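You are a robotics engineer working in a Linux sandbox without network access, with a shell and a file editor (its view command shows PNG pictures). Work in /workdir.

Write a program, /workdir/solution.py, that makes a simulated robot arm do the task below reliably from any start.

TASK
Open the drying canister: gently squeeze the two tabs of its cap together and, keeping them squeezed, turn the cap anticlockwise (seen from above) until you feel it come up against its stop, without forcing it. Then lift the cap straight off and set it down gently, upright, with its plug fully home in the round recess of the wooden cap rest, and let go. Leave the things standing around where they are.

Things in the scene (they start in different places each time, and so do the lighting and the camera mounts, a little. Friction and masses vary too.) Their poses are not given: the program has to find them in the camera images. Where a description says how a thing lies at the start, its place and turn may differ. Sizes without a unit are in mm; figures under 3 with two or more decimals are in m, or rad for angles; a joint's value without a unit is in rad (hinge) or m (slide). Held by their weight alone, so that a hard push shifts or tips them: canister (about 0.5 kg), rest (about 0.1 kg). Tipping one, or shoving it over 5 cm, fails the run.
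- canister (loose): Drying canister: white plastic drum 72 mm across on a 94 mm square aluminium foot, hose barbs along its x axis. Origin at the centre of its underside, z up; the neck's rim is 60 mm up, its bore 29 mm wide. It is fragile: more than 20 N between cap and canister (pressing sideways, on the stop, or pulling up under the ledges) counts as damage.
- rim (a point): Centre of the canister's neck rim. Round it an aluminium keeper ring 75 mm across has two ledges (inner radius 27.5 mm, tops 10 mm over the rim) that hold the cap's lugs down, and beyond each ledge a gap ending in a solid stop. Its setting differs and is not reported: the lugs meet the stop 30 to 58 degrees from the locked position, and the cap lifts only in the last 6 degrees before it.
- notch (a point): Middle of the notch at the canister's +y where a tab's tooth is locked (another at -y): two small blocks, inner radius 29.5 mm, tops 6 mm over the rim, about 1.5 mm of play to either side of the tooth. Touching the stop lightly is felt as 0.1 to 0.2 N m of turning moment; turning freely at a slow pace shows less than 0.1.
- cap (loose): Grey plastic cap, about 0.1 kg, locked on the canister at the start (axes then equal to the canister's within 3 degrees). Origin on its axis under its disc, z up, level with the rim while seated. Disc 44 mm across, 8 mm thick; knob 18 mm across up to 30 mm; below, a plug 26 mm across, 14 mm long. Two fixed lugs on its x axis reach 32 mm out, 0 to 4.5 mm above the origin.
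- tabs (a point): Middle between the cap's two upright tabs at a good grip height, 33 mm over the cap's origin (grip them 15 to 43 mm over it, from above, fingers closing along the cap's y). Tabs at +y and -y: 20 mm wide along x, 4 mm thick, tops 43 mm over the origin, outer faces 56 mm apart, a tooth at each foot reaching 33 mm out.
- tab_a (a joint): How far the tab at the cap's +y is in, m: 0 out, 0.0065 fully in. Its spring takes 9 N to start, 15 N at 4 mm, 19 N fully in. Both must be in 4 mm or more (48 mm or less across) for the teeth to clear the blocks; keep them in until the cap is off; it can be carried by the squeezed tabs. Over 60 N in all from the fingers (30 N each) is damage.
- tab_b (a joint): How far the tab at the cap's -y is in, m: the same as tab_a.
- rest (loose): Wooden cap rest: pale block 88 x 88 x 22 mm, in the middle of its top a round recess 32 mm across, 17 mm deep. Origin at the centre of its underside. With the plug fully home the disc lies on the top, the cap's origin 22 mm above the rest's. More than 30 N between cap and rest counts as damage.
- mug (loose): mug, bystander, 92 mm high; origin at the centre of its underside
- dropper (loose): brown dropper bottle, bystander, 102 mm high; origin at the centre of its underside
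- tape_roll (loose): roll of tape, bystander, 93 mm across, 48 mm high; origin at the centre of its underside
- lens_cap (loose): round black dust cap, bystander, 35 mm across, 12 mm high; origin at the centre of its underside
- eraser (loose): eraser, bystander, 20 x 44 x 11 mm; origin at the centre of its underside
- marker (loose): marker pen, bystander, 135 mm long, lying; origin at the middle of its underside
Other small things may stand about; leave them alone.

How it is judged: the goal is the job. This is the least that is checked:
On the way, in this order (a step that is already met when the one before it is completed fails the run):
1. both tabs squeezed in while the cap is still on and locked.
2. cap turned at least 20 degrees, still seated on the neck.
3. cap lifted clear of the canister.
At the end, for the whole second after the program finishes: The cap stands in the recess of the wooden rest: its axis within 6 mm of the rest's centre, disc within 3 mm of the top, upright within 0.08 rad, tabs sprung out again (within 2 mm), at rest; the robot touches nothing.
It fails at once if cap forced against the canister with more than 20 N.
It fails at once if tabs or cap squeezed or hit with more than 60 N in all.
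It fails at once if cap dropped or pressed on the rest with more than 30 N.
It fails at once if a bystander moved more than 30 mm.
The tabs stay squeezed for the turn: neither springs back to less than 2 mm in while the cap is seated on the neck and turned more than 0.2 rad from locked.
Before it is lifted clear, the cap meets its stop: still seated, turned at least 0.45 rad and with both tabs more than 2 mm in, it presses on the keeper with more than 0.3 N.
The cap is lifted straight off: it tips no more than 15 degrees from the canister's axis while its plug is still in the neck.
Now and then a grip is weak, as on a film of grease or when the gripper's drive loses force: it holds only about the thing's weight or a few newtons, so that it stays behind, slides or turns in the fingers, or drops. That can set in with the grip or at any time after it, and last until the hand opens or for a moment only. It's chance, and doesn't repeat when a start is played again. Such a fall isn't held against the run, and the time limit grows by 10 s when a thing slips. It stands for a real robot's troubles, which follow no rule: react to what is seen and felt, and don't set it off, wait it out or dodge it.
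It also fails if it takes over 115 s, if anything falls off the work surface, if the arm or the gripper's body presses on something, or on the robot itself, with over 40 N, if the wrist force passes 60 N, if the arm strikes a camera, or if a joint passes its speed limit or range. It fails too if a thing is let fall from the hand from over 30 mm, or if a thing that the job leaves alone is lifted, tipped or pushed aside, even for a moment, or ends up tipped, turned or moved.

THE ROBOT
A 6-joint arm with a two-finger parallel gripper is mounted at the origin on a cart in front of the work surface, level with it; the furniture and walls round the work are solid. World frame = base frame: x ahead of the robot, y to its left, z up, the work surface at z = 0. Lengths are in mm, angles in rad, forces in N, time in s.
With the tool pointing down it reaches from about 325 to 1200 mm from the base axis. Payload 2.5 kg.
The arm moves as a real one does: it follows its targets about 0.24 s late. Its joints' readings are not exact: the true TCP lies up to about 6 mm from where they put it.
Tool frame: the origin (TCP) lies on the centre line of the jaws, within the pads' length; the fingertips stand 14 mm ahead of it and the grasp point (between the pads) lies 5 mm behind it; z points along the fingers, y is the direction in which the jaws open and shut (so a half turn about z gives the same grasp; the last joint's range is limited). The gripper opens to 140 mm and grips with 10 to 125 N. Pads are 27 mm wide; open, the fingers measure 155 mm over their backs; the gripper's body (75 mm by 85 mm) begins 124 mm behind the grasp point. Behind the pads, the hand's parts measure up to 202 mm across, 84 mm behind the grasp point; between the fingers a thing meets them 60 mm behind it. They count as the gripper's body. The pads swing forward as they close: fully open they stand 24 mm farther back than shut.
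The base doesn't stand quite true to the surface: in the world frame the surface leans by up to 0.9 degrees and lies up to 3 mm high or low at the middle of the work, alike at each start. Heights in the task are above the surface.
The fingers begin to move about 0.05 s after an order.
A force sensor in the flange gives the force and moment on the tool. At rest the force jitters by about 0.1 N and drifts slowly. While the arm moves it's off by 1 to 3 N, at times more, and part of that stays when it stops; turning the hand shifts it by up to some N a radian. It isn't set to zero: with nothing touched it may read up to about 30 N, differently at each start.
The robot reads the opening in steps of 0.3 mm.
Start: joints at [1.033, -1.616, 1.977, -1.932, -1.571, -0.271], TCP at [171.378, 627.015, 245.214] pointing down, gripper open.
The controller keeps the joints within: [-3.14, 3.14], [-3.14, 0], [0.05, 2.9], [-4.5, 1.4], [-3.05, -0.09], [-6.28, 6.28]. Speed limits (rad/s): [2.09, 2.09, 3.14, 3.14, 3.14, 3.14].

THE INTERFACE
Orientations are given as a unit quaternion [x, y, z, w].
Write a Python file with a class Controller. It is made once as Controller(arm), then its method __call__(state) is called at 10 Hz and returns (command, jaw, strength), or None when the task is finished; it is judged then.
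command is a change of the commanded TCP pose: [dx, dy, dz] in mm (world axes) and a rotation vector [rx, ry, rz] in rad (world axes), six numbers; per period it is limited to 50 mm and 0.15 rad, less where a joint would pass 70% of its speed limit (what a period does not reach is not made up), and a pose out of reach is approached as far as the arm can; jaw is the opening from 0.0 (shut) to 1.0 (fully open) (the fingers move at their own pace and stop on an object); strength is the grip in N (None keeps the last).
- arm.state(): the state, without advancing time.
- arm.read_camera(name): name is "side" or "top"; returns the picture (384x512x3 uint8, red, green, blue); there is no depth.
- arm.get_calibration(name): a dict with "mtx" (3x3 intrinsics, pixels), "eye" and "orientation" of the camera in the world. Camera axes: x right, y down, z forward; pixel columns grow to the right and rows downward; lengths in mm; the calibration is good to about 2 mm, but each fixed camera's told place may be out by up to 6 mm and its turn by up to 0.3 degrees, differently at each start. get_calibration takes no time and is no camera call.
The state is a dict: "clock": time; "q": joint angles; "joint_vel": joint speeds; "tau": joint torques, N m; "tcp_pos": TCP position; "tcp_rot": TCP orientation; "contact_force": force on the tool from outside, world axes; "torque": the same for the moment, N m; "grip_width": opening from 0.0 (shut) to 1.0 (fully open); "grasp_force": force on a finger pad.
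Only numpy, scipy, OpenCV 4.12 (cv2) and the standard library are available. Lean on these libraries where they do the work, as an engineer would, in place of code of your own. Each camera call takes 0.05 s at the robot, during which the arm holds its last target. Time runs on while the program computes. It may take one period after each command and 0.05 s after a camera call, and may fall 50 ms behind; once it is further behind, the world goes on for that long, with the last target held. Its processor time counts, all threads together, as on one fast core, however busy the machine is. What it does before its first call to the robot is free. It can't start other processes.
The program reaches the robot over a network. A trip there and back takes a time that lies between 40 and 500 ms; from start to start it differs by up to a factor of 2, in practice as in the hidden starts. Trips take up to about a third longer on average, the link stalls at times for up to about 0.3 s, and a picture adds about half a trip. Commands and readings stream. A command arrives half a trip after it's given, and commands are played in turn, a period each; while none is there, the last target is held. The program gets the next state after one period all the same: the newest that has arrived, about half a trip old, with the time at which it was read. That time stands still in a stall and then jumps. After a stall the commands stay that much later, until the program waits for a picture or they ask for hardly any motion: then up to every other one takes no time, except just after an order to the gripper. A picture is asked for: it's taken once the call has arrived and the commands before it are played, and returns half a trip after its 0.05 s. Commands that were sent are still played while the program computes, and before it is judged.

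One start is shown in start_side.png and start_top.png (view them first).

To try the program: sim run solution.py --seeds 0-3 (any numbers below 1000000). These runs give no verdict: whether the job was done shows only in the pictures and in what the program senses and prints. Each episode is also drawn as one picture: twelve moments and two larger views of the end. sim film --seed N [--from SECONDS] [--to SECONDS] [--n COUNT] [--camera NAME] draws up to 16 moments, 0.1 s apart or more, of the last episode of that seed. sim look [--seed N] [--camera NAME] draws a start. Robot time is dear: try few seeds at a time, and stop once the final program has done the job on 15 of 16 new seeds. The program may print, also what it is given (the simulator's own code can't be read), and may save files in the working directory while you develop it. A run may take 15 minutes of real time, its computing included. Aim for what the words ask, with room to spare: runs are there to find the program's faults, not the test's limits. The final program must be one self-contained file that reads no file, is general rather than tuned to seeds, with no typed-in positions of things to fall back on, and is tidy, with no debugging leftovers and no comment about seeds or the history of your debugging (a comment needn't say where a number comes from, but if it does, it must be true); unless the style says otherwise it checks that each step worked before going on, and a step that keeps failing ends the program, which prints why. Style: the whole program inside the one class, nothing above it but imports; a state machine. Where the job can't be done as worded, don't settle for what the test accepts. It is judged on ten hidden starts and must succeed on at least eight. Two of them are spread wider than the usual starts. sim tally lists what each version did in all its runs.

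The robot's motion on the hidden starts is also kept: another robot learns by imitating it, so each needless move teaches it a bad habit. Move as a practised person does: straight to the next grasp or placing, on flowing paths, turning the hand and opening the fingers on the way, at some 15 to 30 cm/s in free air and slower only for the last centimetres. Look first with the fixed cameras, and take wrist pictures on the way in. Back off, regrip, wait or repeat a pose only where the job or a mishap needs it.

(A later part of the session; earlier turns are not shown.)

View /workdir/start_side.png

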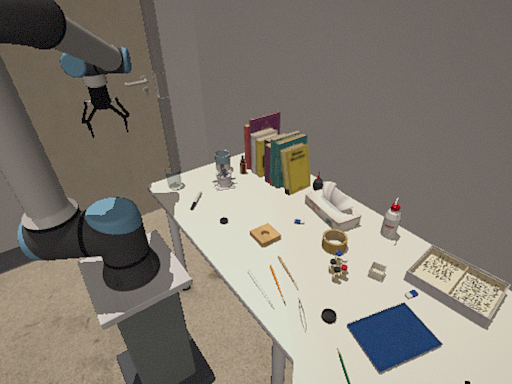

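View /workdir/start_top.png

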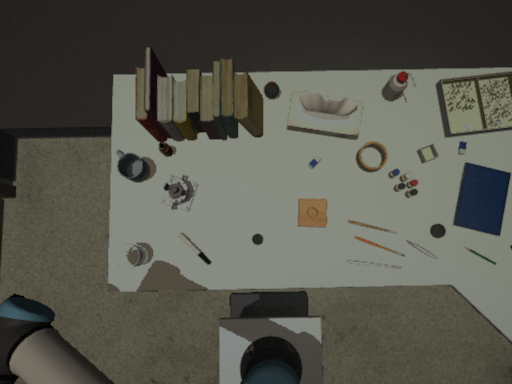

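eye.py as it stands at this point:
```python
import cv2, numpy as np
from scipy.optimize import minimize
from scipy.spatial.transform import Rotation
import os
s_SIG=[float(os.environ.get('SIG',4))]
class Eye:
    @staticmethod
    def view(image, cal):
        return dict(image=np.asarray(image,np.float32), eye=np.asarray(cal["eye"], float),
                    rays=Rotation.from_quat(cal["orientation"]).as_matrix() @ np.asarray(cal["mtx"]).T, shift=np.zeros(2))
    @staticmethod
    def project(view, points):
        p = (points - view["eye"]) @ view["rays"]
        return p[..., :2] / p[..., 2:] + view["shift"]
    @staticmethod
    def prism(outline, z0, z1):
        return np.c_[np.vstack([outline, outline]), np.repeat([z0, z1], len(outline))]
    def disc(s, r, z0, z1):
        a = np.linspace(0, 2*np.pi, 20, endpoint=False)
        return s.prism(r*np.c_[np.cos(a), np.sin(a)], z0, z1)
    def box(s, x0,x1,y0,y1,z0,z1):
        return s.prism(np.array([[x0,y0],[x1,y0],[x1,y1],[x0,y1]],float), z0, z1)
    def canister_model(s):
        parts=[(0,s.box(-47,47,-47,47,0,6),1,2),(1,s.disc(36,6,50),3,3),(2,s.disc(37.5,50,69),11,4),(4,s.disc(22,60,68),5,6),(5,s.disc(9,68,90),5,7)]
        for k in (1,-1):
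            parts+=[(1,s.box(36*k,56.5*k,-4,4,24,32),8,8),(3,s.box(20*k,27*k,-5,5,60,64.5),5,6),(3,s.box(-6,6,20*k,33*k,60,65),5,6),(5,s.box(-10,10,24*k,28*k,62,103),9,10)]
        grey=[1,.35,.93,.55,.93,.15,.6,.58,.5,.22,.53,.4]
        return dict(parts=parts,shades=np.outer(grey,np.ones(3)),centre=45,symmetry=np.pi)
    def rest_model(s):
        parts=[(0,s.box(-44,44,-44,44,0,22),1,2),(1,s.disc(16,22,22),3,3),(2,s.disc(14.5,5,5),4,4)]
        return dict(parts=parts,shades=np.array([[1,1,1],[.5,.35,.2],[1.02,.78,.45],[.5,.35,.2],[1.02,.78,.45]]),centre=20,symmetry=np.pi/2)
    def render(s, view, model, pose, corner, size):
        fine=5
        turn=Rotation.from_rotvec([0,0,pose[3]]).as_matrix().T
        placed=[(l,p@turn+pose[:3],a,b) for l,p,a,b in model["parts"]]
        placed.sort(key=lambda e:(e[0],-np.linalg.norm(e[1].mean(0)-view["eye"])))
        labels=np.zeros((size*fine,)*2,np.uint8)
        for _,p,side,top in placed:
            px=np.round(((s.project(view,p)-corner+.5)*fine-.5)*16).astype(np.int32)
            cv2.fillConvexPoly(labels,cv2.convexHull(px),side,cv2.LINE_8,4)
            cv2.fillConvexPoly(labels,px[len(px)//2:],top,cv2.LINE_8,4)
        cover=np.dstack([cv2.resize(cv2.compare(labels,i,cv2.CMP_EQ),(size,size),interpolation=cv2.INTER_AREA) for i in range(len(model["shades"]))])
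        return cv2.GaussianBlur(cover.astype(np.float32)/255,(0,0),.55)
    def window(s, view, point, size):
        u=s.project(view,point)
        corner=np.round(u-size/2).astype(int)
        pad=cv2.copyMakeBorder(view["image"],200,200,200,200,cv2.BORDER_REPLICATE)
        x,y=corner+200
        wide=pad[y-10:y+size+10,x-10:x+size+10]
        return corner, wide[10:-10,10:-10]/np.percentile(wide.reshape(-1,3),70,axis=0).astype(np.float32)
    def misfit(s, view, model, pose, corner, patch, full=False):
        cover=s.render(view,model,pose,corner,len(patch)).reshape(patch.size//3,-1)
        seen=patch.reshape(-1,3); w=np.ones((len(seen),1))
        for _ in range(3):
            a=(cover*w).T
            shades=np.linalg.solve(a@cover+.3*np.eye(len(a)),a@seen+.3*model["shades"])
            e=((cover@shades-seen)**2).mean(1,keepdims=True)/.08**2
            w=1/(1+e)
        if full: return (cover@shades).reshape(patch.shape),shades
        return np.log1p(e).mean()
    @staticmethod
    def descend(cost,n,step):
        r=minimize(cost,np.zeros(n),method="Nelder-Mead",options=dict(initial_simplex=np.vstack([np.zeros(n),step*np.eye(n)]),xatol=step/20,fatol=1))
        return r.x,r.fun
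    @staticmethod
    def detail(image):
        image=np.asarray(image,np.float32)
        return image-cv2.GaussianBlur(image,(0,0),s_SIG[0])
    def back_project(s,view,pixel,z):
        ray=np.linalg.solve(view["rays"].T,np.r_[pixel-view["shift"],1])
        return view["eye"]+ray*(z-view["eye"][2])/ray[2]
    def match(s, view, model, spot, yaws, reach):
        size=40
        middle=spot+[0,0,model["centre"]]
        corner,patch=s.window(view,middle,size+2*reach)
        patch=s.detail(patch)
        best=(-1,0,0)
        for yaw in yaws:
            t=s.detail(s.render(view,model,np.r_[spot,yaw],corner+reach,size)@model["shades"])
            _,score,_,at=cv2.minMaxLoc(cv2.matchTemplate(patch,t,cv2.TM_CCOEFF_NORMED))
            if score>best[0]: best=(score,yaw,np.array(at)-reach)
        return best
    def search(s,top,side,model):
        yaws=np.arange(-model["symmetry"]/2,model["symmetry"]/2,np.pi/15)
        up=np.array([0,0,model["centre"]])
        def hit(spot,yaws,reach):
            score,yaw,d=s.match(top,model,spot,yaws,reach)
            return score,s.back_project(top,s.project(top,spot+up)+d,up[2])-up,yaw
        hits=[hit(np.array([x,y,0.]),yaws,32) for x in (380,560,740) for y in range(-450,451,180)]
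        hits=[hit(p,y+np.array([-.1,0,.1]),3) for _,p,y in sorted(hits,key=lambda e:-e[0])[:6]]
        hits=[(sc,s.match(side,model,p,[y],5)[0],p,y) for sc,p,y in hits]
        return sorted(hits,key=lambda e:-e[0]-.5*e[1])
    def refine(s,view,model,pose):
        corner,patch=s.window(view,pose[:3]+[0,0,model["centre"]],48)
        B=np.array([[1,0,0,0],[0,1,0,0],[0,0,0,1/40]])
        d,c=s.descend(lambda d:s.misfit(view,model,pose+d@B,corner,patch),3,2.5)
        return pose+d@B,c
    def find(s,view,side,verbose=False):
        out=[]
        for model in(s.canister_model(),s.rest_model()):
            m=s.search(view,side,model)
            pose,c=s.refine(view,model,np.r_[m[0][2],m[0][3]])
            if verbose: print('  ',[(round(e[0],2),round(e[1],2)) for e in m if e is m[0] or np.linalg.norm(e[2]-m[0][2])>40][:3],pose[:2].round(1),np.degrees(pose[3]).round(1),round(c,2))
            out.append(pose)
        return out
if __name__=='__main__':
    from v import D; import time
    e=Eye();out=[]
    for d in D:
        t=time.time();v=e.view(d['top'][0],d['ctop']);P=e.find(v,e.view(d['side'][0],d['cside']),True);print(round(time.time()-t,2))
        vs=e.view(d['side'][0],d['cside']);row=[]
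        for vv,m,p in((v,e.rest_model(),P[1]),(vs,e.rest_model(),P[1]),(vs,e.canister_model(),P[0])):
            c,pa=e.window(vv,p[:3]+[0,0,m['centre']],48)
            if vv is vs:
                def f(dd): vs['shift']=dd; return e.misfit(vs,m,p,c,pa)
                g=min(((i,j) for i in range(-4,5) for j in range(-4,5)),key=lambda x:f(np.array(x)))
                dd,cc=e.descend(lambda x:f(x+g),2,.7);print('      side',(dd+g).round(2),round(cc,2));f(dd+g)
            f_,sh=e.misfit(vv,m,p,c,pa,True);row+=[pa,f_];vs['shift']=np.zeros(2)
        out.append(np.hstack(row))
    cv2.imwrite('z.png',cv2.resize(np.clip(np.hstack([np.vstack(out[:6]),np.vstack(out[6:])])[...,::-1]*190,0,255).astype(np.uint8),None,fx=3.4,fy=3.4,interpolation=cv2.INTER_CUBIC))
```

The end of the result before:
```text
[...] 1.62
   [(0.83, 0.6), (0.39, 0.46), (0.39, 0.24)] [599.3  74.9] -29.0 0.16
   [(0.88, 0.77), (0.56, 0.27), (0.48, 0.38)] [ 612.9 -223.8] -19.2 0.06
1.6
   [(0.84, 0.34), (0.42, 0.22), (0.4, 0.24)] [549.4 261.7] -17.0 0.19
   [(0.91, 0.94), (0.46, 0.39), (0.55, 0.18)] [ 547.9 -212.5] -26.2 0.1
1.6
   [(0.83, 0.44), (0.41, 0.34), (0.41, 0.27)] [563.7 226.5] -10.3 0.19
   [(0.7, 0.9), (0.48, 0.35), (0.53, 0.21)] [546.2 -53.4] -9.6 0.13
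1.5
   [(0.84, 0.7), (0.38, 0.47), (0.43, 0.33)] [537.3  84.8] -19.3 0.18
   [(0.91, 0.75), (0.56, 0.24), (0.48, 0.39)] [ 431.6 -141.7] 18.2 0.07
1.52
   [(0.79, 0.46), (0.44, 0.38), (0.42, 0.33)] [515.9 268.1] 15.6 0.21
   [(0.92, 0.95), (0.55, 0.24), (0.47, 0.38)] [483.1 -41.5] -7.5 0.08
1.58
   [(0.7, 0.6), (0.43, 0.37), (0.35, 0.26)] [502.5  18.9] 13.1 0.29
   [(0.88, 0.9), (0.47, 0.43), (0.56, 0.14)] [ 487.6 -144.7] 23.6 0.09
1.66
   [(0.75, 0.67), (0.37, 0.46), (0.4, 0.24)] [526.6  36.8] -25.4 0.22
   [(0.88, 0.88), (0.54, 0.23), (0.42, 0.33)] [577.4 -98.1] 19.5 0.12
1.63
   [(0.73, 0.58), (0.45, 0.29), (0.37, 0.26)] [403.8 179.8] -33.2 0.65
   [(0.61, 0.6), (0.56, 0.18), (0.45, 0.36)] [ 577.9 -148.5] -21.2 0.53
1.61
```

```bash
cd /workdir; python3 - <<'E'
s=open('eye.py').read()
s=s.replace("image=np.asarray(image,np.float32)\n        return image-cv2.GaussianBlur(image,(0,0),s_SIG[0])","image=(image@np.array([[1/3,1.5],[1/3,0],[1/3,-1.5]])).astype(np.float32)\n        return image-cv2.GaussianBlur(image,(0,0),4)")
open('eye.py','w').write(s)
E
OMP_NUM_THREADS=1 python3 eye.py | grep -v side | cut -c1-60
sed '/^if __name__/,$d' eye.py > head.py
cat head.py - > ex1.py <<'E'
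import pickle,time
class Controller(Eye):
    def __init__(s,arm):
        s.arm=arm; s.g=s.run(); s.log=[]; s.pics=[]; s.jaw=140; s.F=25; s.tag=''
    def __call__(s,st):
        s.st=st
        if not s.log: s.p=np.array(st['tcp_pos']); m=Rotation.from_quat(st['tcp_rot']).as_matrix(); s.a=np.arctan2(m[1,0],m[0,0])
        p,a=s.p.copy(),s.a
        try: next(s.g)
        except StopIteration:
            nm='data/e_%d.pkl'%(time.time()*1000);print(nm);pickle.dump(dict(log=s.log,pics=s.pics,cal={n:s.arm.get_calibration(n) for n in('top','side')},can=s.can,rest=s.rest),open(nm,'wb'));return None
        s.log.append(dict(st,p=s.p.copy(),a=s.a,jaw=s.jaw,tag=s.tag))
        return [*(s.p-p),0,0,s.a-a],s.jaw/140,s.F
    def go(s,p,a,T):
        p0,a0=s.p.copy(),s.a;n=int(T*10)
        for i in range(1,n+1):
            t=i/n;t=t*t*(3-2*t);s.p=p0+(np.array(p)-p0)*t;s.a=a0+(a-a0)*t;yield
    def wait(s,n):
        for i in range(n):yield
    def snap(s):
        d={n:s.arm.read_camera(n) for n in('top','side')};d['st']=s.arm.state();d['tag']=s.tag;s.pics.append(d);return d
    def run(s):
        d=s.snap()
        s.can,s.rest=c,r=s.find(*[s.view(d[n],s.arm.get_calibration(n)) for n in('top','side')],True)
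        yield
        s.jaw=85;s.tag='hover'
        yield from s.go([c[0],c[1],200],c[3],2.8);yield from s.wait(6);s.snap()
        yield from s.go([c[0],c[1],140],c[3],.8);yield from s.wait(6);s.snap()
        s.tag='down'
        yield from s.go([c[0],c[1],94],c[3],1);yield from s.wait(6);s.snap()
        s.tag='close'
        while s.jaw>36: s.jaw-=1.;yield
        yield from s.wait(10);s.snap()
        s.tag='turn';t0=s.st['torque'][2]
        for i in range(90):
            s.a+=.013;yield
            if abs(s.st['torque'][2]-t0)>.17:break
        s.tag='stop';yield from s.wait(10)
        s.tag='back';yield from s.go(s.p,s.a-.04,.5);yield from s.wait(8)
        s.tag='lift';f0=s.st['contact_force'][2]
        for i in range(25):
            s.p=s.p+[0,0,.8];yield
            if abs(s.st['contact_force'][2]-f0)>6:return
        yield from s.go(s.p+[0,0,40],s.a,.7);yield from s.wait(6);s.snap()
        s.tag='carry';yield from s.go([r[0],r[1],130],s.a,1.8);yield from s.go([r[0],r[1],85],s.a,.8);yield from s.wait(6);s.snap()
        s.tag='place';f0=s.st['contact_force'][2]
        for i in range(50):
            s.p=s.p-[0,0,.7];yield
            if abs(s.st['contact_force'][2]-f0)>3:break
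        s.tag='held';yield from s.wait(8);s.snap();s.jaw=80;yield from s.wait(8)
        s.tag='up';yield from s.go(s.p+[0,0,80],s.a,.8);yield from s.wait(6);s.snap()
E
cat > pl.py <<'E'
import sys,pickle,glob,numpy as np
from scipy.spatial.transform import Rotation as R
f=sys.argv[1] if len(sys.argv)>1 and sys.argv[1]!='-' else sorted(glob.glob('data/e_*'))[-1]
d=pickle.load(open(f,'rb'));L=d['log'];f0=L[0]['contact_force'];t0=L[0]['torque']
np.set_printoptions(suppress=True,linewidth=200,formatter={'float':lambda x:'%7.2f'%x})
for l in L:
    if len(sys.argv)>2 and l['tag'] not in sys.argv[2:]:continue
    m=R.from_quat(l['tcp_rot']).as_matrix();a=np.arctan2(m[1,0],m[0,0])
    print('%-6s %5.2f'%(l['tag'][:6],l['clock']),'z %6.1f'%l['p'][2],l['tcp_pos']-l['p'],'a %5.1f %5.1f jaw %5.1f %5.1f g %4.1f'%(np.degrees(l['a']),np.degrees(a),l['jaw'],l['grip_width']*140,l['grasp_force']),l['contact_force']-f0,'%6.3f %6.3f %6.3f'%tuple(l['torque']-t0))
E
sim run ex1.py --seeds 3; python3 pl.py
```

```text
   [(0.61, 0.62), (0.4, 0.25), (0.36, 0.17)] [536.4 115.7] 2
   [(0.87, 0.9), (0.35, 0.33), (0.35, 0.3)] [ 593.3 -114.4] 
1.32
   [(0.6, 0.58), (0.34, 0.34), (0.36, 0.3)] [498.9 112.7] -2
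   [(0.86, 0.74), (0.35, 0.2), (0.34, 0.21)] [ 646.7 -119.9]
1.27
   [(0.67, 0.72), (0.31, 0.37), (0.35, 0.28)] [523.   44.7] 
   [(0.93, 0.86), (0.35, 0.32), (0.27, 0.29)] [ 537.2 -216.6
1.25
   [(0.72, 0.45), (0.49, 0.26), (0.35, 0.18)] [569.8 196.1] 
   [(0.91, 0.9), (0.35, 0.34), (0.36, 0.33)] [553.2 -65. ] 1
1.28
   [(0.81, 0.55), (0.36, 0.39), (0.35, 0.17)] [599.3  74.9] 
   [(0.91, 0.81), (0.39, 0.34), (0.4, 0.29)] [ 612.9 -223.8]
1.28
   [(0.81, 0.32), (0.38, 0.2), (0.37, 0.17)] [549.4 261.7] -
   [(0.94, 0.92), (0.39, 0.34), (0.39, 0.35)] [ 547.9 -212.5
1.33
   [(0.8, 0.41), (0.37, 0.25), (0.37, 0.23)] [563.7 226.5] -
   [(0.82, 0.87), (0.39, 0.3), (0.37, 0.32)] [546.2 -53.4] -
1.42
   [(0.82, 0.65), (0.35, 0.4), (0.37, 0.31)] [537.3  84.8] -
   [(0.92, 0.8), (0.37, 0.32), (0.37, 0.31)] [ 431.6 -141.7]
1.44
   [(0.73, 0.41), (0.37, 0.34), (0.38, 0.28)] [515.9 268.1] 
   [(0.94, 0.95), (0.4, 0.34), (0.39, 0.33)] [483.1 -41.5] -
1.38
   [(0.67, 0.57), (0.39, 0.3), (0.34, 0.17)] [502.5  18.9] 1
   [(0.92, 0.9), (0.37, 0.24), (0.34, 0.28)] [ 487.6 -144.7]
1.25
   [(0.66, 0.58), (0.32, 0.39), (0.37, 0.2)] [526.6  36.8] -
   [(0.89, 0.9), (0.35, 0.36), (0.36, 0.36)] [577.4 -98.1] 1
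1.29
   [(0.69, 0.54), (0.38, 0.25), (0.36, 0.13)] [403.6 180.2] 
   [(0.79, 0.7), (0.38, 0.31), (0.37, 0.32)] [ 577.9 -148.5]
1.35
seed 3: ran (26.92 s, 1.2 s of it while the program computed)
  peaks (forces smoothed over 0.04 s; joint_speed as a share of its limit): {'wrist_N': 28.04, 'joint_speed': 0.37}
  printed:
       [(0.67, 0.71), (0.31, 0.37), (0.35, 0.28)] [523.   44.7] 2.4 0.21
       [(0.93, 0.86), (0.35, 0.32), (0.27, 0.29)] [ 537.2 -216.6] -19.4 0.16
    data/e_1799222205021.pkl
seed 3 drawn, picture: /workdir/pics/film_13_3.png
1 run
        0.00 z  245.2 [   0.00    0.00    0.00] a  74.7  74.7 jaw 140.0 140.1 g  0.0 [   0.00    0.00    0.00]  0.000  0.000  0.000
hover   1.85 z  245.0 [  -1.31    2.18    0.17] a  74.4  74.7 jaw  85.0 140.1 g  0.0 [  -0.31    0.03    0.07] -0.005  0.002  0.002
hover   1.95 z  244.6 [  -5.11    8.48    0.66] a  73.7  74.7 jaw  85.0 140.1 g  0.0 [  -0.05   -0.21    0.12] -0.003 -0.004 -0.005
hover   2.04 z  243.8 [ -11.23   18.62    1.45] a  72.4  74.7 jaw  85.0 140.1 g  0.0 [   0.03   -0.11   -0.30]  0.004  0.005 -0.004
hover   2.13 z  242.7 [ -19.38   32.18    2.50] a  70.7  74.7 jaw  85.0 130.0 g  0.0 [  -0.49   -0.23   -0.77]  0.022  0.007 -0.003
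hover   2.24 z  241.4 [ -28.94   47.98    3.74] a  68.6  74.6 jaw  85.0 103.0 g  0.0 [  -0.83    1.05   -0.79]  0.061  0.042  0.004
hover   2.35 z  239.9 [ -38.71   64.17    4.98] a  66.2  74.1 jaw  85.0  85.1 g  0.0 [  -0.38    0.82   -0.91]  0.073  0.052  0.005
hover   2.42 z  238.1 [ -49.39   81.98    6.40] a  63.4  73.6 jaw  85.0  85.1 g  0.0 [  -0.13   -0.12   -0.73]  0.072  0.064 -0.002
hover   2.54 z  236.2 [ -57.88   96.27    7.54] a  60.4  72.3 jaw  85.0  85.1 g  0.0 [  -0.93   -0.06   -0.24]  0.062  0.045 -0.005
hover   2.65 z  234.2 [ -65.97  109.95    8.65] a  57.1  70.8 jaw  85.0  85.1 g  0.0 [  -0.19    0.47   -2.30]  0.068  0.067  0.004
hover   2.74 z  232.0 [ -74.30  124.20    9.85] a  53.6  69.0 jaw  85.0  85.1 g  0.0 [   0.02    0.78   -1.02]  0.071  0.055  0.002
hover   2.83 z  229.8 [ -81.80  137.08   10.95] a  50.0  67.0 jaw  85.0  85.1 g  0.0 [  -0.29    0.48    0.12]  0.065  0.042  0.004
hover   2.94 z  227.4 [ -86.17  144.93   11.66] a  46.3  64.2 jaw  85.0  85.1 g  0.0 [  -0.95   -0.16   -1.99]  0.051  0.054  0.010
hover   3.04 z  225.0 [ -90.44  152.64   12.35] a  42.4  61.4 jaw  85.0  85.1 g  0.0 [  -1.09   -1.17   -0.31]  0.040  0.026  0.005
hover   3.14 z  222.6 [ -93.67  158.60   12.87] a  38.6  58.2 jaw  85.0  85.1 g  0.0 [  -1.09    0.35   -0.75]  0.026  0.023  0.001
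hover   3.23 z  220.2 [ -97.29  165.15   13.41] a  34.7  55.2 jaw  85.0  85.1 g  0.0 [  -0.39   -1.00   -0.91]  0.025  0.030  0.009
hover   3.34 z  217.8 [ -97.09  165.38   13.40] a  30.9  51.4 jaw  85.0  85.1 g  0.0 [  -0.89   -1.34   -2.13]  0.013  0.032  0.009
hover   3.45 z  215.5 [ -95.80  163.73   13.22] a  27.1  47.4 jaw  85.0  85.1 g  0.0 [  -0.76   -0.24   -1.13]  0.002  0.008  0.006
hover   3.55 z  213.2 [ -95.04  162.83   13.06] a  23.5  43.7 jaw  85.0  85.1 g  0.0 [  -1.33    1.35   -0.47] -0.000  0.020  0.021
hover   3.63 z  211.0 [ -96.44  165.37   13.16] a  20.0  40.5 jaw  85.0  85.1 g  0.0 [   0.79   -1.61   -1.80] -0.030  0.015  0.005
hover   3.75 z  209.0 [ -90.61  156.04   12.35] a  16.8  36.0 jaw  85.0  85.1 g  0.0 [  -0.34   -0.54   -0.84] -0.032  0.003  0.014
hover   3.84 z  207.1 [ -88.55  152.60   11.95] a  13.7  32.5 jaw  85.0  85.1 g  0.0 [   0.00   -1.42   -0.88] -0.040  0.010  0.013
hover   3.94 z  205.3 [ -83.94  144.87   11.27] a  11.0  28.8 jaw  85.0  85.1 g  0.0 [  -0.02    0.06    0.15] -0.042 -0.018  0.020
hover   4.04 z  203.8 [ -78.31  135.38   10.44] a   8.5  25.2 jaw  85.0  85.1 g  0.0 [   1.19   -3.31   -0.99] -0.070 -0.024  0.010
hover   4.13 z  202.5 [ -73.06  126.38    9.76] a   6.4  21.9 jaw  85.0  85.1 g  0.0 [   1.08   -1.95   -1.59] -0.068 -0.018  0.016
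hover   4.25 z  201.4 [ -62.78  108.85    8.44] a   4.7  18.1 jaw  85.0  85.1 g  0.0 [   0.98   -2.35   -0.97] -0.075 -0.037  0.024
hover   4.33 z  200.7 [ -56.60   98.13    7.62] a   3.5  15.5 jaw  85.0  85.1 g  0.0 [  -0.47   -4.62   -1.72] -0.108 -0.029  0.007
hover   4.45 z  200.2 [ -44.66   77.63    6.09] a   2.7  12.2 jaw  85.0  85.1 g  0.0 [  -0.61   -2.26    0.11] -0.098 -0.037  0.029
hover   4.55 z  200.0 [ -34.06   59.40    4.68] a   2.4   9.7 jaw  85.0  85.1 g  0.0 [   0.77   -1.24   -0.49] -0.106 -0.049  0.031
hover   4.65 z  200.0 [ -23.80   41.73    3.32] a   2.4   7.5 jaw  85.0  85.1 g  0.0 [   0.01   -1.99   -0.89] -0.108 -0.022  0.030
hover   4.74 z  200.0 [ -16.00   28.21    2.26] a   2.4   5.9 jaw  85.0  85.1 g  0.0 [   0.42   -2.10   -1.51] -0.128 -0.039  0.032
hover   4.83 z  200.0 [  -9.87   17.54    1.41] a   2.4   4.6 jaw  85.0  85.1 g  0.0 [   0.33   -1.37   -1.34] -0.127 -0.063  0.031
hover   4.93 z  200.0 [  -5.25    9.41    0.75] a   2.4   3.6 jaw  85.0  85.1 g  0.0 [   0.65   -2.84   -1.90] -0.132 -0.044  0.027
hover   5.03 z  200.0 [  -2.57    4.64    0.40] a   2.4   3.0 jaw  85.0  85.1 g  0.0 [   1.03   -2.60   -1.87] -0.105 -0.032  0.033
hover   5.14 z  200.0 [  -1.14    2.06    0.16] a   2.4   2.7 jaw  85.0  85.1 g  0.0 [   0.67   -2.36   -0.82] -0.067 -0.020  0.030
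hover   5.24 z  197.4 [  -0.52    0.95    2.66] a   2.4   2.5 jaw  85.0  85.1 g  0.0 [   0.55   -1.60   -1.32] -0.050 -0.001  0.041
hover   6.06 z  190.6 [   0.01    0.00    9.38] a   2.4   2.4 jaw  85.0  85.1 g  0.0 [   0.56   -1.96   -1.02] -0.039  0.003  0.034
hover   6.17 z  181.0 [   0.01   -0.00   18.99] a   2.4   2.4 jaw  85.0  85.1 g  0.0 [   0.75   -1.53   -1.22] -0.039 -0.004  0.034
hover   6.27 z  170.0 [   0.04   -0.01   29.82] a   2.4   2.4 jaw  85.0  85.1 g  0.0 [   0.74   -1.70   -0.95] -0.045 -0.003  0.037
hover   6.36 z  159.0 [   0.08   -0.01   39.83] a   2.4   2.4 jaw  85.0  85.1 g  0.0 [   0.75   -1.84   -0.88] -0.043  0.001  0.035
hover   6.46 z  149.4 [   0.16   -0.04   46.40] a   2.4   2.4 jaw  85.0  85.1 g  0.0 [   0.78   -2.27    0.38] -0.047 -0.006  0.032
hover   6.55 z  142.6 [   0.21   -0.06   48.06] a   2.4   2.4 jaw  85.0  85.1 g  0.0 [  -0.26   -2.09   -0.21] -0.046  0.004  0.038
hover   6.66 z  140.0 [   0.26   -0.07   41.96] a   2.4   2.4 jaw  85.0  85.1 g  0.0 [   0.01   -1.65   -0.17] -0.055 -0.011  0.027
hover   6.77 z  140.0 [   0.27   -0.08   31.62] a   2.4   2.4 jaw  85.0  85.1 g  0.0 [   0.98   -1.74   -0.29] -0.050 -0.003  0.034
hover   6.86 z  140.0 [   0.23   -0.07   22.66] a   2.4   2.4 jaw  85.0  85.1 g  0.0 [  -0.03   -1.61   -1.49] -0.048  0.006  0.034
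hover   6.97 z  140.0 [   0.13   -0.04   13.26] a   2.4   2.4 jaw  85.0  85.1 g  0.0 [   0.11   -1.80   -1.16] -0.050  0.013  0.027
hover   7.07 z  140.0 [   0.03   -0.01    7.08] a   2.4   2.4 jaw  85.0  85.1 g  0.0 [   0.34   -3.24   -0.37] -0.063 -0.004  0.026
hover   7.16 z  140.0 [  -0.02   -0.01    3.65] a   2.4   2.4 jaw  85.0  85.1 g  0.0 [   0.42   -2.70   -0.92] -0.050  0.002  0.030
hover   7.26 z  140.0 [  -0.03    0.00    1.71] a   2.4   2.4 jaw  85.0  85.1 g  0.0 [   0.82   -2.85   -1.04] -0.055 -0.008  0.029
down    7.32 z  138.7 [  -0.01   -0.00    2.39] a   2.4   2.4 jaw  85.0  85.1 g  0.0 [  -0.06   -2.50   -1.18] -0.061  0.009  0.035
down    8.14 z  135.2 [   0.01   -0.01    4.79] a   2.4   2.4 jaw  85.0  85.1 g  0.0 [   0.20   -2.62   -0.57] -0.055 -0.003  0.028
down    8.27 z  130.1 [   0.01   -0.01    9.94] a   2.4   2.4 jaw  85.0  85.1 g  0.0 [   0.42   -2.86   -0.94] -0.057 -0.003  0.030
down    8.34 z  123.8 [   0.01   -0.01   16.16] a   2.4   2.4 jaw  85.0  85.1 g  0.0 [   0.16   -2.89   -0.88] -0.056 -0.001  0.035
down    8.47 z  117.0 [   0.06   -0.01   22.31] a   2.4   2.4 jaw  85.0  85.1 g  0.0 [   0.02   -2.80   -0.64] -0.054  0.007  0.024
down    8.57 z  110.2 [   0.09   -0.03   27.30] a   2.4   2.4 jaw  85.0  85.1 g  0.0 [   0.58   -2.05   -1.20] -0.044  0.000  0.035
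down    8.66 z  103.9 [   0.12   -0.04   30.60] a   2.4   2.4 jaw  85.0  85.1 g  0.0 [   0.39   -1.71   -0.48] -0.042 -0.004  0.029
down    8.76 z   98.8 [   0.13   -0.04   31.22] a   2.4   2.4 jaw  85.0  85.1 g  0.0 [   0.10   -1.69   -0.63] -0.046 -0.000  0.039
down    8.86 z   95.3 [   0.13   -0.03   29.13] a   2.4   2.4 jaw  85.0  85.1 g  0.0 [   0.29   -2.57   -1.17] -0.051  0.004  0.031
down    8.95 z   94.0 [   0.11   -0.04   24.70] a   2.4   2.4 jaw  85.0  85.1 g  0.0 [   0.76   -2.20   -0.35] -0.043 -0.015  0.030
down    9.06 z   94.0 [   0.11   -0.03   18.01] a   2.4   2.4 jaw  85.0  85.1 g  0.0 [   0.12   -1.48   -0.84] -0.046  0.006  0.036
down    9.17 z   94.0 [   0.08   -0.01   11.91] a   2.4   2.4 jaw  85.0  85.1 g  0.0 [   0.13   -2.43   -0.34] -0.051  0.012  0.031
down    9.27 z   94.0 [   0.03   -0.02    7.11] a   2.4   2.4 jaw  85.0  85.1 g  0.0 [  -0.59   -2.72   -0.88] -0.054  0.003  0.026
down    9.36 z   94.0 [  -0.03    0.00    3.95] a   2.4   2.4 jaw  85.0  85.1 g  0.0 [  -0.46   -2.35   -0.94] -0.047  0.007  0.032
down    9.46 z   94.0 [  -0.04   -0.00    1.93] a   2.4   2.4 jaw  85.0  85.1 g  0.0 [  -0.35   -2.56   -0.82] -0.042  0.010  0.025
down    9.57 z   94.0 [  -0.02    0.00    0.85] a   2.4   2.4 jaw  85.0  85.1 g  0.0 [   0.53   -2.72   -0.09] -0.047 -0.001  0.030
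close   9.65 z   94.0 [  -0.01   -0.00    0.45] a   2.4   2.4 jaw  84.0  85.1 g  0.0 [   0.31   -2.62   -0.88] -0.051 -0.003  0.028
close  10.43 z   94.0 [  -0.00   -0.01   -0.00] a   2.4   2.4 jaw  83.0  85.1 g  0.0 [   0.15   -2.07   -0.35] -0.041  0.000  0.032
close  10.53 z   94.0 [   0.00   -0.00   -0.00] a   2.4   2.4 jaw  82.0  85.1 g  0.0 [   0.33   -2.30   -0.10] -0.049 -0.002  0.033
close  10.63 z   94.0 [   0.00    0.00   -0.00] a   2.4   2.4 jaw  81.0  83.8 g  0.0 [  -0.08   -1.93   -0.17] -0.050  0.002  0.028
close  10.73 z   94.0 [   0.01   -0.01    0.00] a   2.4   2.4 jaw  80.0  82.9 g  0.0 [   0.33   -2.47   -0.47] -0.050 -0.007  0.025
close  10.83 z   94.0 [   0.02   -0.01    0.01] a   2.4   2.4 jaw  79.0  81.9 g  0.0 [   0.22   -2.18   -0.18] -0.053 -0.000  0.029
close  10.94 z   94.0 [   0.00    0.00    0.00] a   2.4   2.4 jaw  78.0  80.9 g  0.0 [   0.44   -2.68   -0.17] -0.046 -0.002  0.030
close  11.03 z   94.0 [   0.01   -0.00    0.00] a   2.4   2.4 jaw  77.0  79.9 g  0.0 [   0.21   -2.30   -0.28] -0.050 -0.001  0.037
close  11.08 z   94.0 [   0.01   -0.02    0.00] a   2.4   2.4 jaw  76.0  79.6 g  0.0 [   0.52   -2.15   -0.47] -0.045  0.002  0.034
close  11.23 z   94.0 [   0.01   -0.02    0.00] a   2.4   2.4 jaw  75.0  78.0 g  0.0 [   0.15   -2.76   -0.28] -0.044 -0.001  0.033
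close  11.34 z   94.0 [   0.01    0.00    0.00] a   2.4   2.4 jaw  74.0  77.0 g  0.0 [   0.23   -2.39   -0.26] -0.048 -0.003  0.030
close  11.44 z   94.0 [   0.01   -0.01    0.00] a   2.4   2.4 jaw  73.0  76.0 g  0.0 [   0.28   -2.34   -0.56] -0.052 -0.004  0.031
close  11.53 z   94.0 [   0.01   -0.01    0.00] a   2.4   2.4 jaw  72.0  75.4 g  0.0 [   0.01   -2.21   -0.24] -0.043 -0.007  0.033
close  11.64 z   94.0 [   0.01   -0.00    0.00] a   2.4   2.4 jaw  71.0  74.1 g  0.0 [   0.06   -2.13   -0.42] -0.050  0.000  0.030
close  11.73 z   94.0 [   0.01   -0.00    0.01] a   2.4   2.4 jaw  70.0  73.4 g  0.0 [   0.25   -2.20   -0.32] -0.047  0.005  0.032
close  11.83 z   94.0 [   0.01   -0.00    0.01] a   2.4   2.4 jaw  69.0  72.5 g  0.0 [   0.05   -2.51   -0.32] -0.055  0.002  0.026
close  11.92 z   94.0 [   0.02   -0.00    0.02] a   2.4   2.4 jaw  68.0  72.1 g  0.0 [   0.43   -2.23   -0.30] -0.050 -0.007  0.036
close  12.03 z   94.0 [   0.02   -0.01    0.01] a   2.4   2.4 jaw  67.0  70.5 g  0.0 [  -0.03   -2.34   -0.28] -0.046 -0.004  0.028
close  12.13 z   94.0 [   0.02   -0.01    0.00] a   2.4   2.4 jaw  66.0  69.2 g  0.0 [   0.26   -2.19   -0.32] -0.051 -0.004  0.028
close  12.23 z   94.0 [   0.01   -0.00    0.00] a   2.4   2.4 jaw  65.0  68.2 g  0.0 [   0.03   -2.61   -0.04] -0.042 -0.007  0.029
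close  12.34 z   94.0 [   0.01   -0.01    0.01] a   2.4   2.4 jaw  64.0  67.3 g  0.0 [   0.04   -2.47   -0.40] -0.055  0.002  0.039
close  12.44 z   94.0 [  -0.01   -0.00   -0.01] a   2.4   2.4 jaw  63.0  66.3 g  0.0 [   0.26   -2.30   -0.18] -0.042 -0.003  0.032
close  12.53 z   94.0 [   0.01   -0.01    0.00] a   2.4   2.4 jaw  62.0  65.6 g  0.0 [  -0.05   -2.21   -0.38] -0.047  0.002  0.028
close  12.63 z   94.0 [  -0.00   -0.00    0.00] a   2.4   2.4 jaw  61.0  64.3 g  0.0 [   0.07   -2.07   -0.32] -0.058 -0.003  0.025
close  12.72 z   94.0 [   0.01   -0.00   -0.00] a   2.4   2.4 jaw  60.0  63.7 g  0.0 [   0.20   -2.30   -0.35] -0.051 -0.002  0.030
close  12.84 z   94.0 [   0.01    0.01    0.00] a   2.4   2.4 jaw  59.0  62.1 g  0.0 [   0.23   -1.83   -0.30] -0.045 -0.003  0.036
close  12.93 z   94.0 [   0.02   -0.01    0.00] a   2.4   2.4 jaw  58.0  61.4 g  0.0 [   0.39   -2.11   -0.50] -0.043 -0.011  0.037
close  12.99 z   94.0 [   0.00   -0.00   -0.00] a   2.4   2.4 jaw  57.0  61.1 g  0.0 [   0.17   -2.15   -0.48] -0.051 -0.003  0.027
close  13.14 z   94.0 [   0.01   -0.00    0.01] a   2.4   2.4 jaw  56.0  59.1 g  0.0 [   0.10   -2.08   -0.48] -0.050 -0.005  0.034
close  13.23 z   94.0 [   0.01    0.01   -0.00] a   2.4   2.4 jaw  55.0  58.2 g  0.3 [  -0.09   -1.38   -0.01]  0.226  0.067  0.033
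close  13.33 z   94.0 [   0.00    0.03    0.00] a   2.4   2.4 jaw  54.0  57.2 g  0.0 [  -0.17   -2.09   -0.41] -0.047 -0.018  0.029
close  13.43 z   94.0 [   0.02    0.03    0.01] a   2.4   2.4 jaw  53.0  56.2 g  0.0 [   0.82   -2.22   -0.67] -0.046 -0.028  0.033
close  13.53 z   94.0 [   0.07   -0.02    0.07] a   2.4   2.4 jaw  52.0  55.6 g  8.5 [  -3.30   -1.09    9.47]  0.317  1.145  0.007
close  13.63 z   94.0 [   0.22   -0.07    0.23] a   2.4   2.4 jaw  51.0  54.6 g  9.6 [  -1.87   -1.57    7.23] -0.049  0.792  0.029
close  13.74 z   94.0 [   0.32   -0.11    0.35] a   2.4   2.4 jaw  50.0  53.6 g 10.4 [  -3.18   -2.14    9.19] -0.032  1.129  0.043
close  13.84 z   94.0 [   0.38   -0.12    0.43] a   2.4   2.4 jaw  49.0  52.6 g 11.1 [  -3.89   -2.01   10.60] -0.010  1.321  0.034
close  13.93 z   94.0 [   0.42   -0.13    0.49] a   2.4   2.4 jaw  48.0  52.0 g 11.5 [  -3.35   -1.48   11.53]  0.037  1.201  0.035
close  14.03 z   94.0 [   0.51   -0.15    0.59] a   2.4   2.4 jaw  47.0  51.0 g 12.2 [  -4.38   -1.85   13.36]  0.059  1.373  0.040
close  14.12 z   94.0 [   0.59   -0.18    0.67] a   2.4   2.4 jaw  46.0  50.0 g 13.0 [  -4.63   -1.28   14.71]  0.082  1.542  0.047
close  14.22 z   94.0 [   0.64   -0.20    0.75] a   2.4   2.4 jaw  45.0  49.1 g 13.7 [  -5.36   -1.41   16.72]  0.098  1.826  0.037
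close  14.33 z   94.0 [   0.73   -0.22    0.84] a   2.4   2.4 jaw  44.0  47.8 g 14.6 [  -6.35   -0.96   18.77]  0.107  2.103  0.042
close  14.44 z   94.0 [   0.79   -0.25    0.92] a   2.4   2.4 jaw  43.0  46.8 g 15.4 [  -7.04   -1.28   19.48]  0.101  2.413  0.045
close  14.52 z   94.0 [   0.86   -0.24    0.99] a   2.4   2.4 jaw  42.0  46.5 g 15.5 [  -6.13   -1.44   18.02]  0.143  2.053  0.043
close  14.63 z   94.0 [   0.89   -0.28    1.05] a   2.4   2.4 jaw  41.0  44.8 g 16.7 [  -8.74   -1.13   23.30]  0.152  2.848  0.043
close  14.73 z   94.0 [   1.00   -0.30    1.14] a   2.4   2.4 jaw  40.0  43.9 g 17.4 [  -8.23   -0.69   23.96]  0.167  2.705  0.040
close  14.83 z   94.0 [   1.02   -0.30    1.20] a   2.4   2.4 jaw  39.0  42.9 g 18.1 [  -9.93   -1.01   25.82]  0.178  3.119  0.044
close  14.94 z   94.0 [   1.16   -0.26    1.31] a   2.4   2.4 jaw  38.0  41.9 g 20.5 [  -7.30    2.59   26.27]  1.311  2.402  0.046
close  15.03 z   94.0 [   1.22   -0.21    1.36] a   2.4   2.4 jaw  37.0  41.6 g 23.1 [  -8.63    1.42   28.31]  1.070  2.767  0.039
close  15.13 z   94.0 [   1.27   -0.20    1.41] a   2.4   2.4 jaw  36.0  41.6 g 22.7 [  -7.95    1.28   25.31]  0.999  2.566  0.041
close  15.24 z   94.0 [   1.27   -0.20    1.41] a   2.4   2.4 jaw  36.0  41.6 g 22.7 [  -8.09    1.19   25.69]  0.997  2.570  0.048
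close  15.32 z   94.0 [   1.26   -0.21    1.40] a   2.4   2.4 jaw  36.0  41.6 g 22.7 [  -8.01    1.11   25.65]  0.993  2.568  0.049
close  15.43 z   94.0 [   1.26   -0.21    1.40] a   2.4   2.4 jaw  36.0  41.6 g 22.7 [  -7.72    1.07   25.32]  0.995  2.567  0.045
close  15.53 z   94.0 [   1.26   -0.20    1.40] a   2.4   2.4 jaw  36.0  41.6 g 22.7 [  -7.83    1.09   25.45]  0.999  2.566  0.041
close  15.63 z   94.0 [   1.27   -0.21    1.41] a   2.4   2.4 jaw  36.0  41.6 g 22.7 [  -7.89    1.10   25.56]  0.994  2.571  0.047
close  15.73 z   94.0 [   1.27   -0.22    1.42] a   2.4   2.4 jaw  36.0  41.6 g 22.7 [  -7.82    0.94   25.23]  0.998  2.568  0.044
close  15.82 z   94.0 [   1.26   -0.22    1.41] a   2.4   2.4 jaw  36.0  41.6 g 22.7 [  -7.62    0.74   25.57]  0.996  2.564  0.042
close  15.93 z   94.0 [   1.26   -0.20    1.40] a   2.4   2.4 jaw  36.0  41.6 g 22.7 [  -8.15    1.03   25.72]  0.998  2.566  0.045
close  16.02 z   94.0 [   1.27   -0.22    1.41] a   2.4   2.4 jaw  36.0  41.6 g 22.7 [  -8.21    0.81   25.26]  0.993  2.568  0.043
close  16.13 z   94.0 [   1.26   -0.20    1.40] a   2.4   2.4 jaw  36.0  41.6 g 22.7 [  -7.50    0.99   25.51]  0.989  2.564  0.041
turn   16.23 z   94.0 [   1.27   -0.21    1.41] a   3.2   2.4 jaw  36.0  41.6 g 22.7 [  -7.53    0.91   25.54]  0.991  2.570  0.041
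turn   17.02 z   94.0 [   1.26   -0.22    1.41] a   3.9   2.4 jaw  36.0  41.6 g 22.7 [  -7.49    0.90   25.25]  0.995  2.560  0.044
turn   17.12 z   94.0 [   1.26   -0.20    1.40] a   4.7   2.4 jaw  36.0  41.6 g 22.7 [  -7.58    0.81   25.24]  0.985  2.571  0.046
turn   17.22 z   94.0 [   1.27   -0.21    1.41] a   5.4   2.5 jaw  36.0  41.6 g 22.7 [  -7.68    1.16   25.71]  0.986  2.564  0.012
turn   17.32 z   94.0 [   1.30   -0.23    1.42] a   6.1   2.7 jaw  36.0  41.6 g 22.7 [  -6.13    0.55   24.21]  0.808  2.134 -0.039
turn   17.42 z   94.0 [   1.35   -0.26    1.42] a   6.9   3.2 jaw  36.0  41.6 g 22.8 [  -5.35    0.00   23.60]  0.631  1.721 -0.077
turn   17.52 z   94.0 [   1.39   -0.30    1.45] a   7.6   3.8 jaw  36.0  41.6 g 22.8 [  -4.30   -0.22   22.18]  0.523  1.589 -0.097
turn   17.61 z   94.0 [   1.40   -0.31    1.45] a   8.4   4.4 jaw  36.0  41.6 g 22.8 [  -4.06   -0.81   22.85]  0.461  1.575 -0.099
turn   17.72 z   94.0 [   1.40   -0.33    1.45] a   9.1   5.2 jaw  36.0  41.6 g 22.8 [  -4.13   -0.56   23.19]  0.407  1.590 -0.102
turn   17.82 z   94.0 [   1.40   -0.34    1.45] a   9.9   6.0 jaw  36.0  41.6 g 22.8 [  -3.86   -0.35   22.17]  0.364  1.591 -0.094
turn   17.90 z   94.0 [   1.40   -0.34    1.44] a  10.6   6.5 jaw  36.0  41.6 g 22.8 [  -4.04   -1.24   22.74]  0.341  1.590 -0.101
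turn   18.01 z   94.0 [   1.40   -0.35    1.45] a  11.4   7.3 jaw  36.0  41.6 g 22.8 [  -3.93   -1.12   22.72]  0.310  1.583 -0.098
turn   18.12 z   94.0 [   1.39   -0.35    1.45] a  12.1   8.2 jaw  36.0  41.6 g 22.8 [  -3.94   -1.83   22.91]  0.276  1.555 -0.106
turn   18.22 z   94.0 [   1.41   -0.37    1.45] a  12.9   8.9 jaw  36.0  41.6 g 22.9 [  -2.74   -2.55   23.18]  0.250  1.536 -0.107
turn   18.32 z   94.0 [   1.41   -0.36    1.45] a  13.6   9.6 jaw  36.0  41.6 g 22.9 [  -2.63   -1.77   23.08]  0.231  1.493 -0.103
turn   18.40 z   94.0 [   1.42   -0.36    1.46] a  14.3  10.2 jaw  36.0  41.6 g 22.9 [  -3.10   -2.25   22.45]  0.215  1.465 -0.103
turn   18.52 z   94.0 [   1.42   -0.37    1.44] a  15.1  11.2 jaw  36.0  41.6 g 22.9 [  -2.56   -1.99   22.19]  0.183  1.419 -0.106
turn   18.62 z   94.0 [   1.43   -0.37    1.46] a  15.8  11.8 jaw  36.0  41.6 g 22.9 [  -2.46   -1.11   21.95]  0.184  1.371 -0.094
turn   18.72 z   94.0 [   1.45   -0.38    1.46] a  16.6  12.6 jaw  36.0  41.6 g 22.9 [  -3.46   -1.03   21.96]  0.167  1.329 -0.087
turn   18.81 z   94.0 [   1.46   -0.39    1.47] a  17.3  13.3 jaw  36.0  41.6 g 22.9 [  -2.61   -0.97   21.30]  0.143  1.260 -0.087
turn   18.92 z   94.0 [   1.45   -0.38    1.45] a  18.1  14.1 jaw  36.0  41.6 g 22.9 [  -2.78   -1.39   22.11]  0.114  1.199 -0.088
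turn   19.02 z   94.0 [   1.47   -0.39    1.46] a  18.8  14.8 jaw  36.0  41.6 g 22.9 [  -2.97   -1.28   21.19]  0.087  1.141 -0.097
turn   19.12 z   94.0 [   1.47   -0.40    1.47] a  19.6  15.6 jaw  36.0  41.6 g 23.0 [  -2.82   -1.42   21.20]  0.062  1.048 -0.087
turn   19.22 z   94.0 [   1.49   -0.41    1.48] a  20.3  16.3 jaw  36.0  41.6 g 23.0 [  -2.83   -1.71   21.10]  0.027  0.978 -0.086
turn   19.32 z   94.0 [   1.50   -0.42    1.48] a  21.0  17.1 jaw  36.0  41.6 g 23.0 [  -2.06   -2.04   21.29] -0.002  0.878 -0.094
turn   19.43 z   94.0 [   1.51   -0.41    1.48] a  21.8  17.9 jaw  36.0  41.6 g 23.0 [  -2.37   -2.30   21.30] -0.031  0.803 -0.087
turn   19.52 z   94.0 [   1.52   -0.42    1.48] a  22.5  18.5 jaw  36.0  41.6 g 23.0 [  -1.53   -2.24   20.05] -0.060  0.714 -0.085
turn   19.62 z   94.0 [   1.56   -0.43    1.50] a  23.3  19.3 jaw  36.0  41.6 g 23.1 [  -1.19   -2.43   19.54] -0.105  0.612 -0.086
turn   19.73 z   94.0 [   1.56   -0.44    1.50] a  24.0  20.0 jaw  36.0  41.6 g 23.1 [  -0.67   -1.78   20.22] -0.131  0.503 -0.077
turn   19.82 z   94.0 [   1.56   -0.44    1.49] a  24.8  20.8 jaw  36.0  41.6 g 23.1 [  -0.03   -1.76   19.33] -0.159  0.398 -0.078
turn   19.91 z   94.0 [   1.59   -0.44    1.52] a  25.5  21.4 jaw  36.0  41.6 g 23.1 [  -0.00   -1.27   19.60] -0.185  0.302 -0.070
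turn   20.01 z   94.0 [   1.59   -0.45    1.51] a  26.3  22.2 jaw  36.0  41.6 g 23.1 [   0.05   -0.97   19.64] -0.219  0.205 -0.066
turn   20.10 z   94.0 [   1.59   -0.45    1.49] a  27.0  22.8 jaw  36.0  41.6 g 23.2 [   0.02   -2.23   18.22] -0.247  0.162 -0.075
turn   20.21 z   94.0 [   1.63   -0.47    1.52] a  27.7  23.6 jaw  36.0  41.6 g 23.2 [  -0.58   -2.37   19.00] -0.269  0.121 -0.081
turn   20.32 z   94.0 [   1.61   -0.46    1.51] a  28.5  24.4 jaw  36.0  41.6 g 23.2 [  -0.95   -1.95   18.10] -0.268  0.101 -0.070
turn   20.43 z   94.0 [   1.62   -0.46    1.52] a  29.2  25.3 jaw  36.0  41.6 g 23.2 [  -0.73   -1.72   17.79] -0.274  0.091 -0.066
turn   20.52 z   94.0 [   1.62   -0.47    1.51] a  30.0  25.9 jaw  36.0  41.6 g 23.2 [  -0.17   -1.77   17.95] -0.277  0.079 -0.071
turn   20.62 z   94.0 [   1.61   -0.46    1.50] a  30.7  26.7 jaw  36.0  41.6 g 23.2 [   0.64   -2.02   18.00] -0.291  0.065 -0.076
turn   20.72 z   94.0 [   1.62   -0.47    1.51] a  31.5  27.4 jaw  36.0  41.6 g 23.2 [  -0.59   -2.11   18.60] -0.296  0.067 -0.071
turn   20.82 z   94.0 [   1.62   -0.47    1.51] a  32.2  28.2 jaw  36.0  41.6 g 23.2 [  -0.19   -1.79   17.74] -0.296  0.057 -0.069
turn   20.92 z   94.0 [   1.62   -0.47    1.51] a  33.0  28.9 jaw  36.0  41.6 g 23.2 [   0.64   -1.66   18.38] -0.299  0.056 -0.070
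turn   21.02 z   94.0 [   1.64   -0.46    1.52] a  33.7  29.7 jaw  36.0  41.6 g 23.2 [   0.37   -1.35   18.14] -0.296  0.050 -0.072
turn   21.12 z   94.0 [   1.62   -0.47    1.52] a  34.5  30.4 jaw  36.0  41.6 g 23.2 [   0.07   -1.73   18.34] -0.297  0.059 -0.071
turn   21.22 z   94.0 [   1.61   -0.47    1.50] a  35.2  31.2 jaw  36.0  41.6 g 23.2 [   0.14   -1.81   18.74] -0.305  0.052 -0.070
turn   21.31 z   94.0 [   1.62   -0.48    1.52] a  35.9  31.8 jaw  36.0  41.6 g 23.2 [   0.39   -1.97   19.02] -0.304  0.048 -0.071
turn   21.42 z   94.0 [   1.63   -0.47    1.52] a  36.7  32.6 jaw  36.0  41.6 g 23.2 [   0.84   -2.32   18.57] -0.316  0.048 -0.079
turn   21.50 z   94.0 [   1.62   -0.47    1.52] a  37.4  33.3 jaw  36.0  41.6 g 23.2 [   0.58   -1.93   18.48] -0.304  0.067 -0.074
turn   21.60 z   94.0 [   1.62   -0.47    1.51] a  38.2  34.0 jaw  36.0  41.6 g 23.2 [  -0.26   -1.78   18.62] -0.312  0.068 -0.074
turn   21.69 z   94.0 [   1.62   -0.46    1.51] a  38.9  34.7 jaw  36.0  41.6 g 23.2 [   0.34   -1.50   18.62] -0.305  0.066 -0.070
turn   21.82 z   94.0 [   1.61   -0.47    1.52] a  39.7  35.6 jaw  36.0  41.6 g 23.2 [   0.50   -1.23   19.53] -0.292  0.068 -0.065
turn   21.91 z   94.0 [   1.60   -0.47    1.50] a  40.4  36.3 jaw  36.0  41.6 g 23.2 [   0.59   -1.22   18.65] -0.308  0.070 -0.074
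turn   22.02 z   94.0 [   1.60   -0.46    1.50] a  41.2  37.2 jaw  36.0  41.6 g 23.2 [   0.22   -1.24   18.18] -0.310  0.081 -0.080
turn   22.12 z   94.0 [   1.62   -0.47    1.51] a  41.9  37.9 jaw  36.0  41.6 g 23.2 [   0.22   -2.03   17.96] -0.307  0.100 -0.072
turn   22.23 z   94.0 [   1.62   -0.47    1.52] a  42.6  38.7 jaw  36.0  41.6 g 23.2 [   0.01   -1.76   18.64] -0.303  0.093 -0.075
turn   22.32 z   94.0 [   1.62   -0.48    1.51] a  43.4  39.3 jaw  36.0  41.6 g 23.2 [   0.24   -1.11   18.92] -0.307  0.097 -0.071
turn   22.41 z   94.0 [   1.60   -0.47    1.50] a  44.1  40.0 jaw  36.0  41.6 g 23.2 [  -0.40   -1.09   19.14] -0.297  0.105 -0.073
turn   22.52 z   94.0 [   1.61   -0.46    1.51] a  44.9  40.8 jaw  36.0  41.6 g 23.2 [   0.03   -1.79   18.81] -0.318  0.112 -0.078
turn   22.61 z   94.0 [   1.61   -0.48    1.51] a  45.6  41.5 jaw  36.0  41.6 g 23.3 [  -0.20   -2.00   18.83] -0.274  0.174 -0.091
stop   22.72 z   94.0 [   1.58   -0.43    1.51] a  45.6  42.3 jaw  36.0  41.6 g 23.6 [  -0.98   -0.66   20.37] -0.037  0.531 -0.159
stop   22.82 z   94.0 [   1.52   -0.40    1.48] a  45.6  43.1 jaw  36.0  41.6 g 24.0 [  -1.89    0.19   21.06]  0.145  0.759 -0.204
stop   22.92 z   94.0 [   1.54   -0.39    1.49] a  45.6  43.8 jaw  36.0  41.6 g 23.8 [  -1.24    0.30   20.71]  0.147  0.647 -0.197
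stop   23.02 z   94.0 [   1.54   -0.38    1.49] a  45.6  44.6 jaw  36.0  41.6 g 23.8 [  -0.63   -0.25   20.20]  0.161  0.624 -0.200
stop   23.12 z   94.0 [   1.54   -0.38    1.49] a  45.6  45.1 jaw  36.0  41.6 g 23.8 [  -0.62    0.20   19.81]  0.165  0.622 -0.196
stop   23.23 z   94.0 [   1.54   -0.39    1.49] a  45.6  45.4 jaw  36.0  41.6 g 23.8 [  -0.50    0.52   20.47]  0.173  0.611 -0.204
stop   23.32 z   94.0 [   1.55   -0.39    1.50] a  45.6  45.5 jaw  36.0  41.6 g 23.7 [   0.08    0.13   20.10]  0.110  0.501 -0.192
stop   23.42 z   94.0 [   1.56   -0.39    1.49] a  45.6  45.6 jaw  36.0  41.6 g 23.7 [  -0.25   -0.17   19.61]  0.082  0.459 -0.199
stop   23.52 z   94.0 [   1.56   -0.40    1.50] a  45.6  45.6 jaw  36.0  41.6 g 23.7 [   0.04   -0.14   19.36]  0.075  0.443 -0.197
stop   23.62 z   94.0 [   1.57   -0.40    1.50] a  45.6  45.6 jaw  36.0  41.6 g 23.7 [  -0.12    0.00   19.38]  0.074  0.429 -0.199
back   23.73 z   94.0 [   1.57   -0.39    1.50] a  45.4  45.6 jaw  36.0  41.6 g 23.6 [  -0.19    0.02   19.51]  0.075  0.430 -0.200
back   23.81 z   94.0 [   1.56   -0.41    1.49] a  44.8  45.6 jaw  36.0  41.6 g 23.6 [  -0.29    0.10   19.64]  0.068  0.426 -0.201
back   23.91 z   94.0 [   1.56   -0.39    1.50] a  44.1  45.6 jaw  36.0  41.6 g 23.7 [  -0.20    0.27   19.60]  0.096  0.492 -0.184
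back   24.02 z   94.0 [   1.56   -0.39    1.49] a  43.6  45.6 jaw  36.0  41.6 g 23.7 [  -0.07    0.13   19.72]  0.092  0.484 -0.180
back   24.12 z   94.0 [   1.57   -0.40    1.50] a  43.3  45.5 jaw  36.0  41.6 g 23.6 [  -0.43    0.44   19.83]  0.094  0.502 -0.145
back   24.22 z   94.0 [   1.55   -0.38    1.49] a  43.3  45.3 jaw  36.0  41.6 g 23.6 [  -1.23    0.01   19.63]  0.097  0.531 -0.040
back   24.29 z   94.0 [   1.55   -0.37    1.49] a  43.3  45.0 jaw  36.0  41.6 g 23.6 [  -1.98    0.67   20.42]  0.175  0.675  0.012
back   24.43 z   94.0 [   1.55   -0.38    1.50] a  43.3  44.3 jaw  36.0  41.6 g 23.5 [  -1.61    0.44   20.26]  0.140  0.550  0.061
back   24.52 z   94.0 [   1.56   -0.38    1.50] a  43.3  43.9 jaw  36.0  41.6 g 23.4 [  -0.40   -0.19   19.78]  0.064  0.392  0.066
back   24.61 z   94.0 [   1.59   -0.39    1.52] a  43.3  43.7 jaw  36.0  41.6 g 23.4 [  -0.37   -0.06   19.44]  0.034  0.301  0.069
back   24.73 z   94.0 [   1.59   -0.40    1.50] a  43.3  43.5 jaw  36.0  41.6 g 23.3 [  -0.72   -0.25   19.04]  0.019  0.256  0.078
back   24.82 z   94.0 [   1.59   -0.40    1.49] a  43.3  43.4 jaw  36.0  41.6 g 23.3 [  -0.44   -0.41   19.19]  0.012  0.243  0.071
back   24.93 z   94.0 [   1.59   -0.40    1.50] a  43.3  43.4 jaw  36.0  41.6 g 23.3 [  -0.55   -0.18   18.88]  0.006  0.237  0.072
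lift   25.02 z   94.8 [   1.60   -0.40    0.70] a  43.3  43.4 jaw  36.0  41.6 g 23.3 [  -0.70    0.08   18.92]  0.014  0.237  0.088
lift   25.11 z   95.6 [   1.60   -0.40   -0.09] a  43.3  43.3 jaw  36.0  41.6 g 23.3 [  -0.27   -0.12   19.07]  0.008  0.238  0.091
lift   25.22 z   96.4 [   1.59   -0.40   -0.90] a  43.3  43.3 jaw  36.0  41.6 g 23.3 [   0.08   -0.33   18.75]  0.013  0.229  0.073
lift   25.32 z   97.2 [   1.59   -0.41   -1.68] a  43.3  43.3 jaw  36.0  41.6 g 23.2 [   0.05   -0.37   18.09] -0.038  0.089  0.070
```

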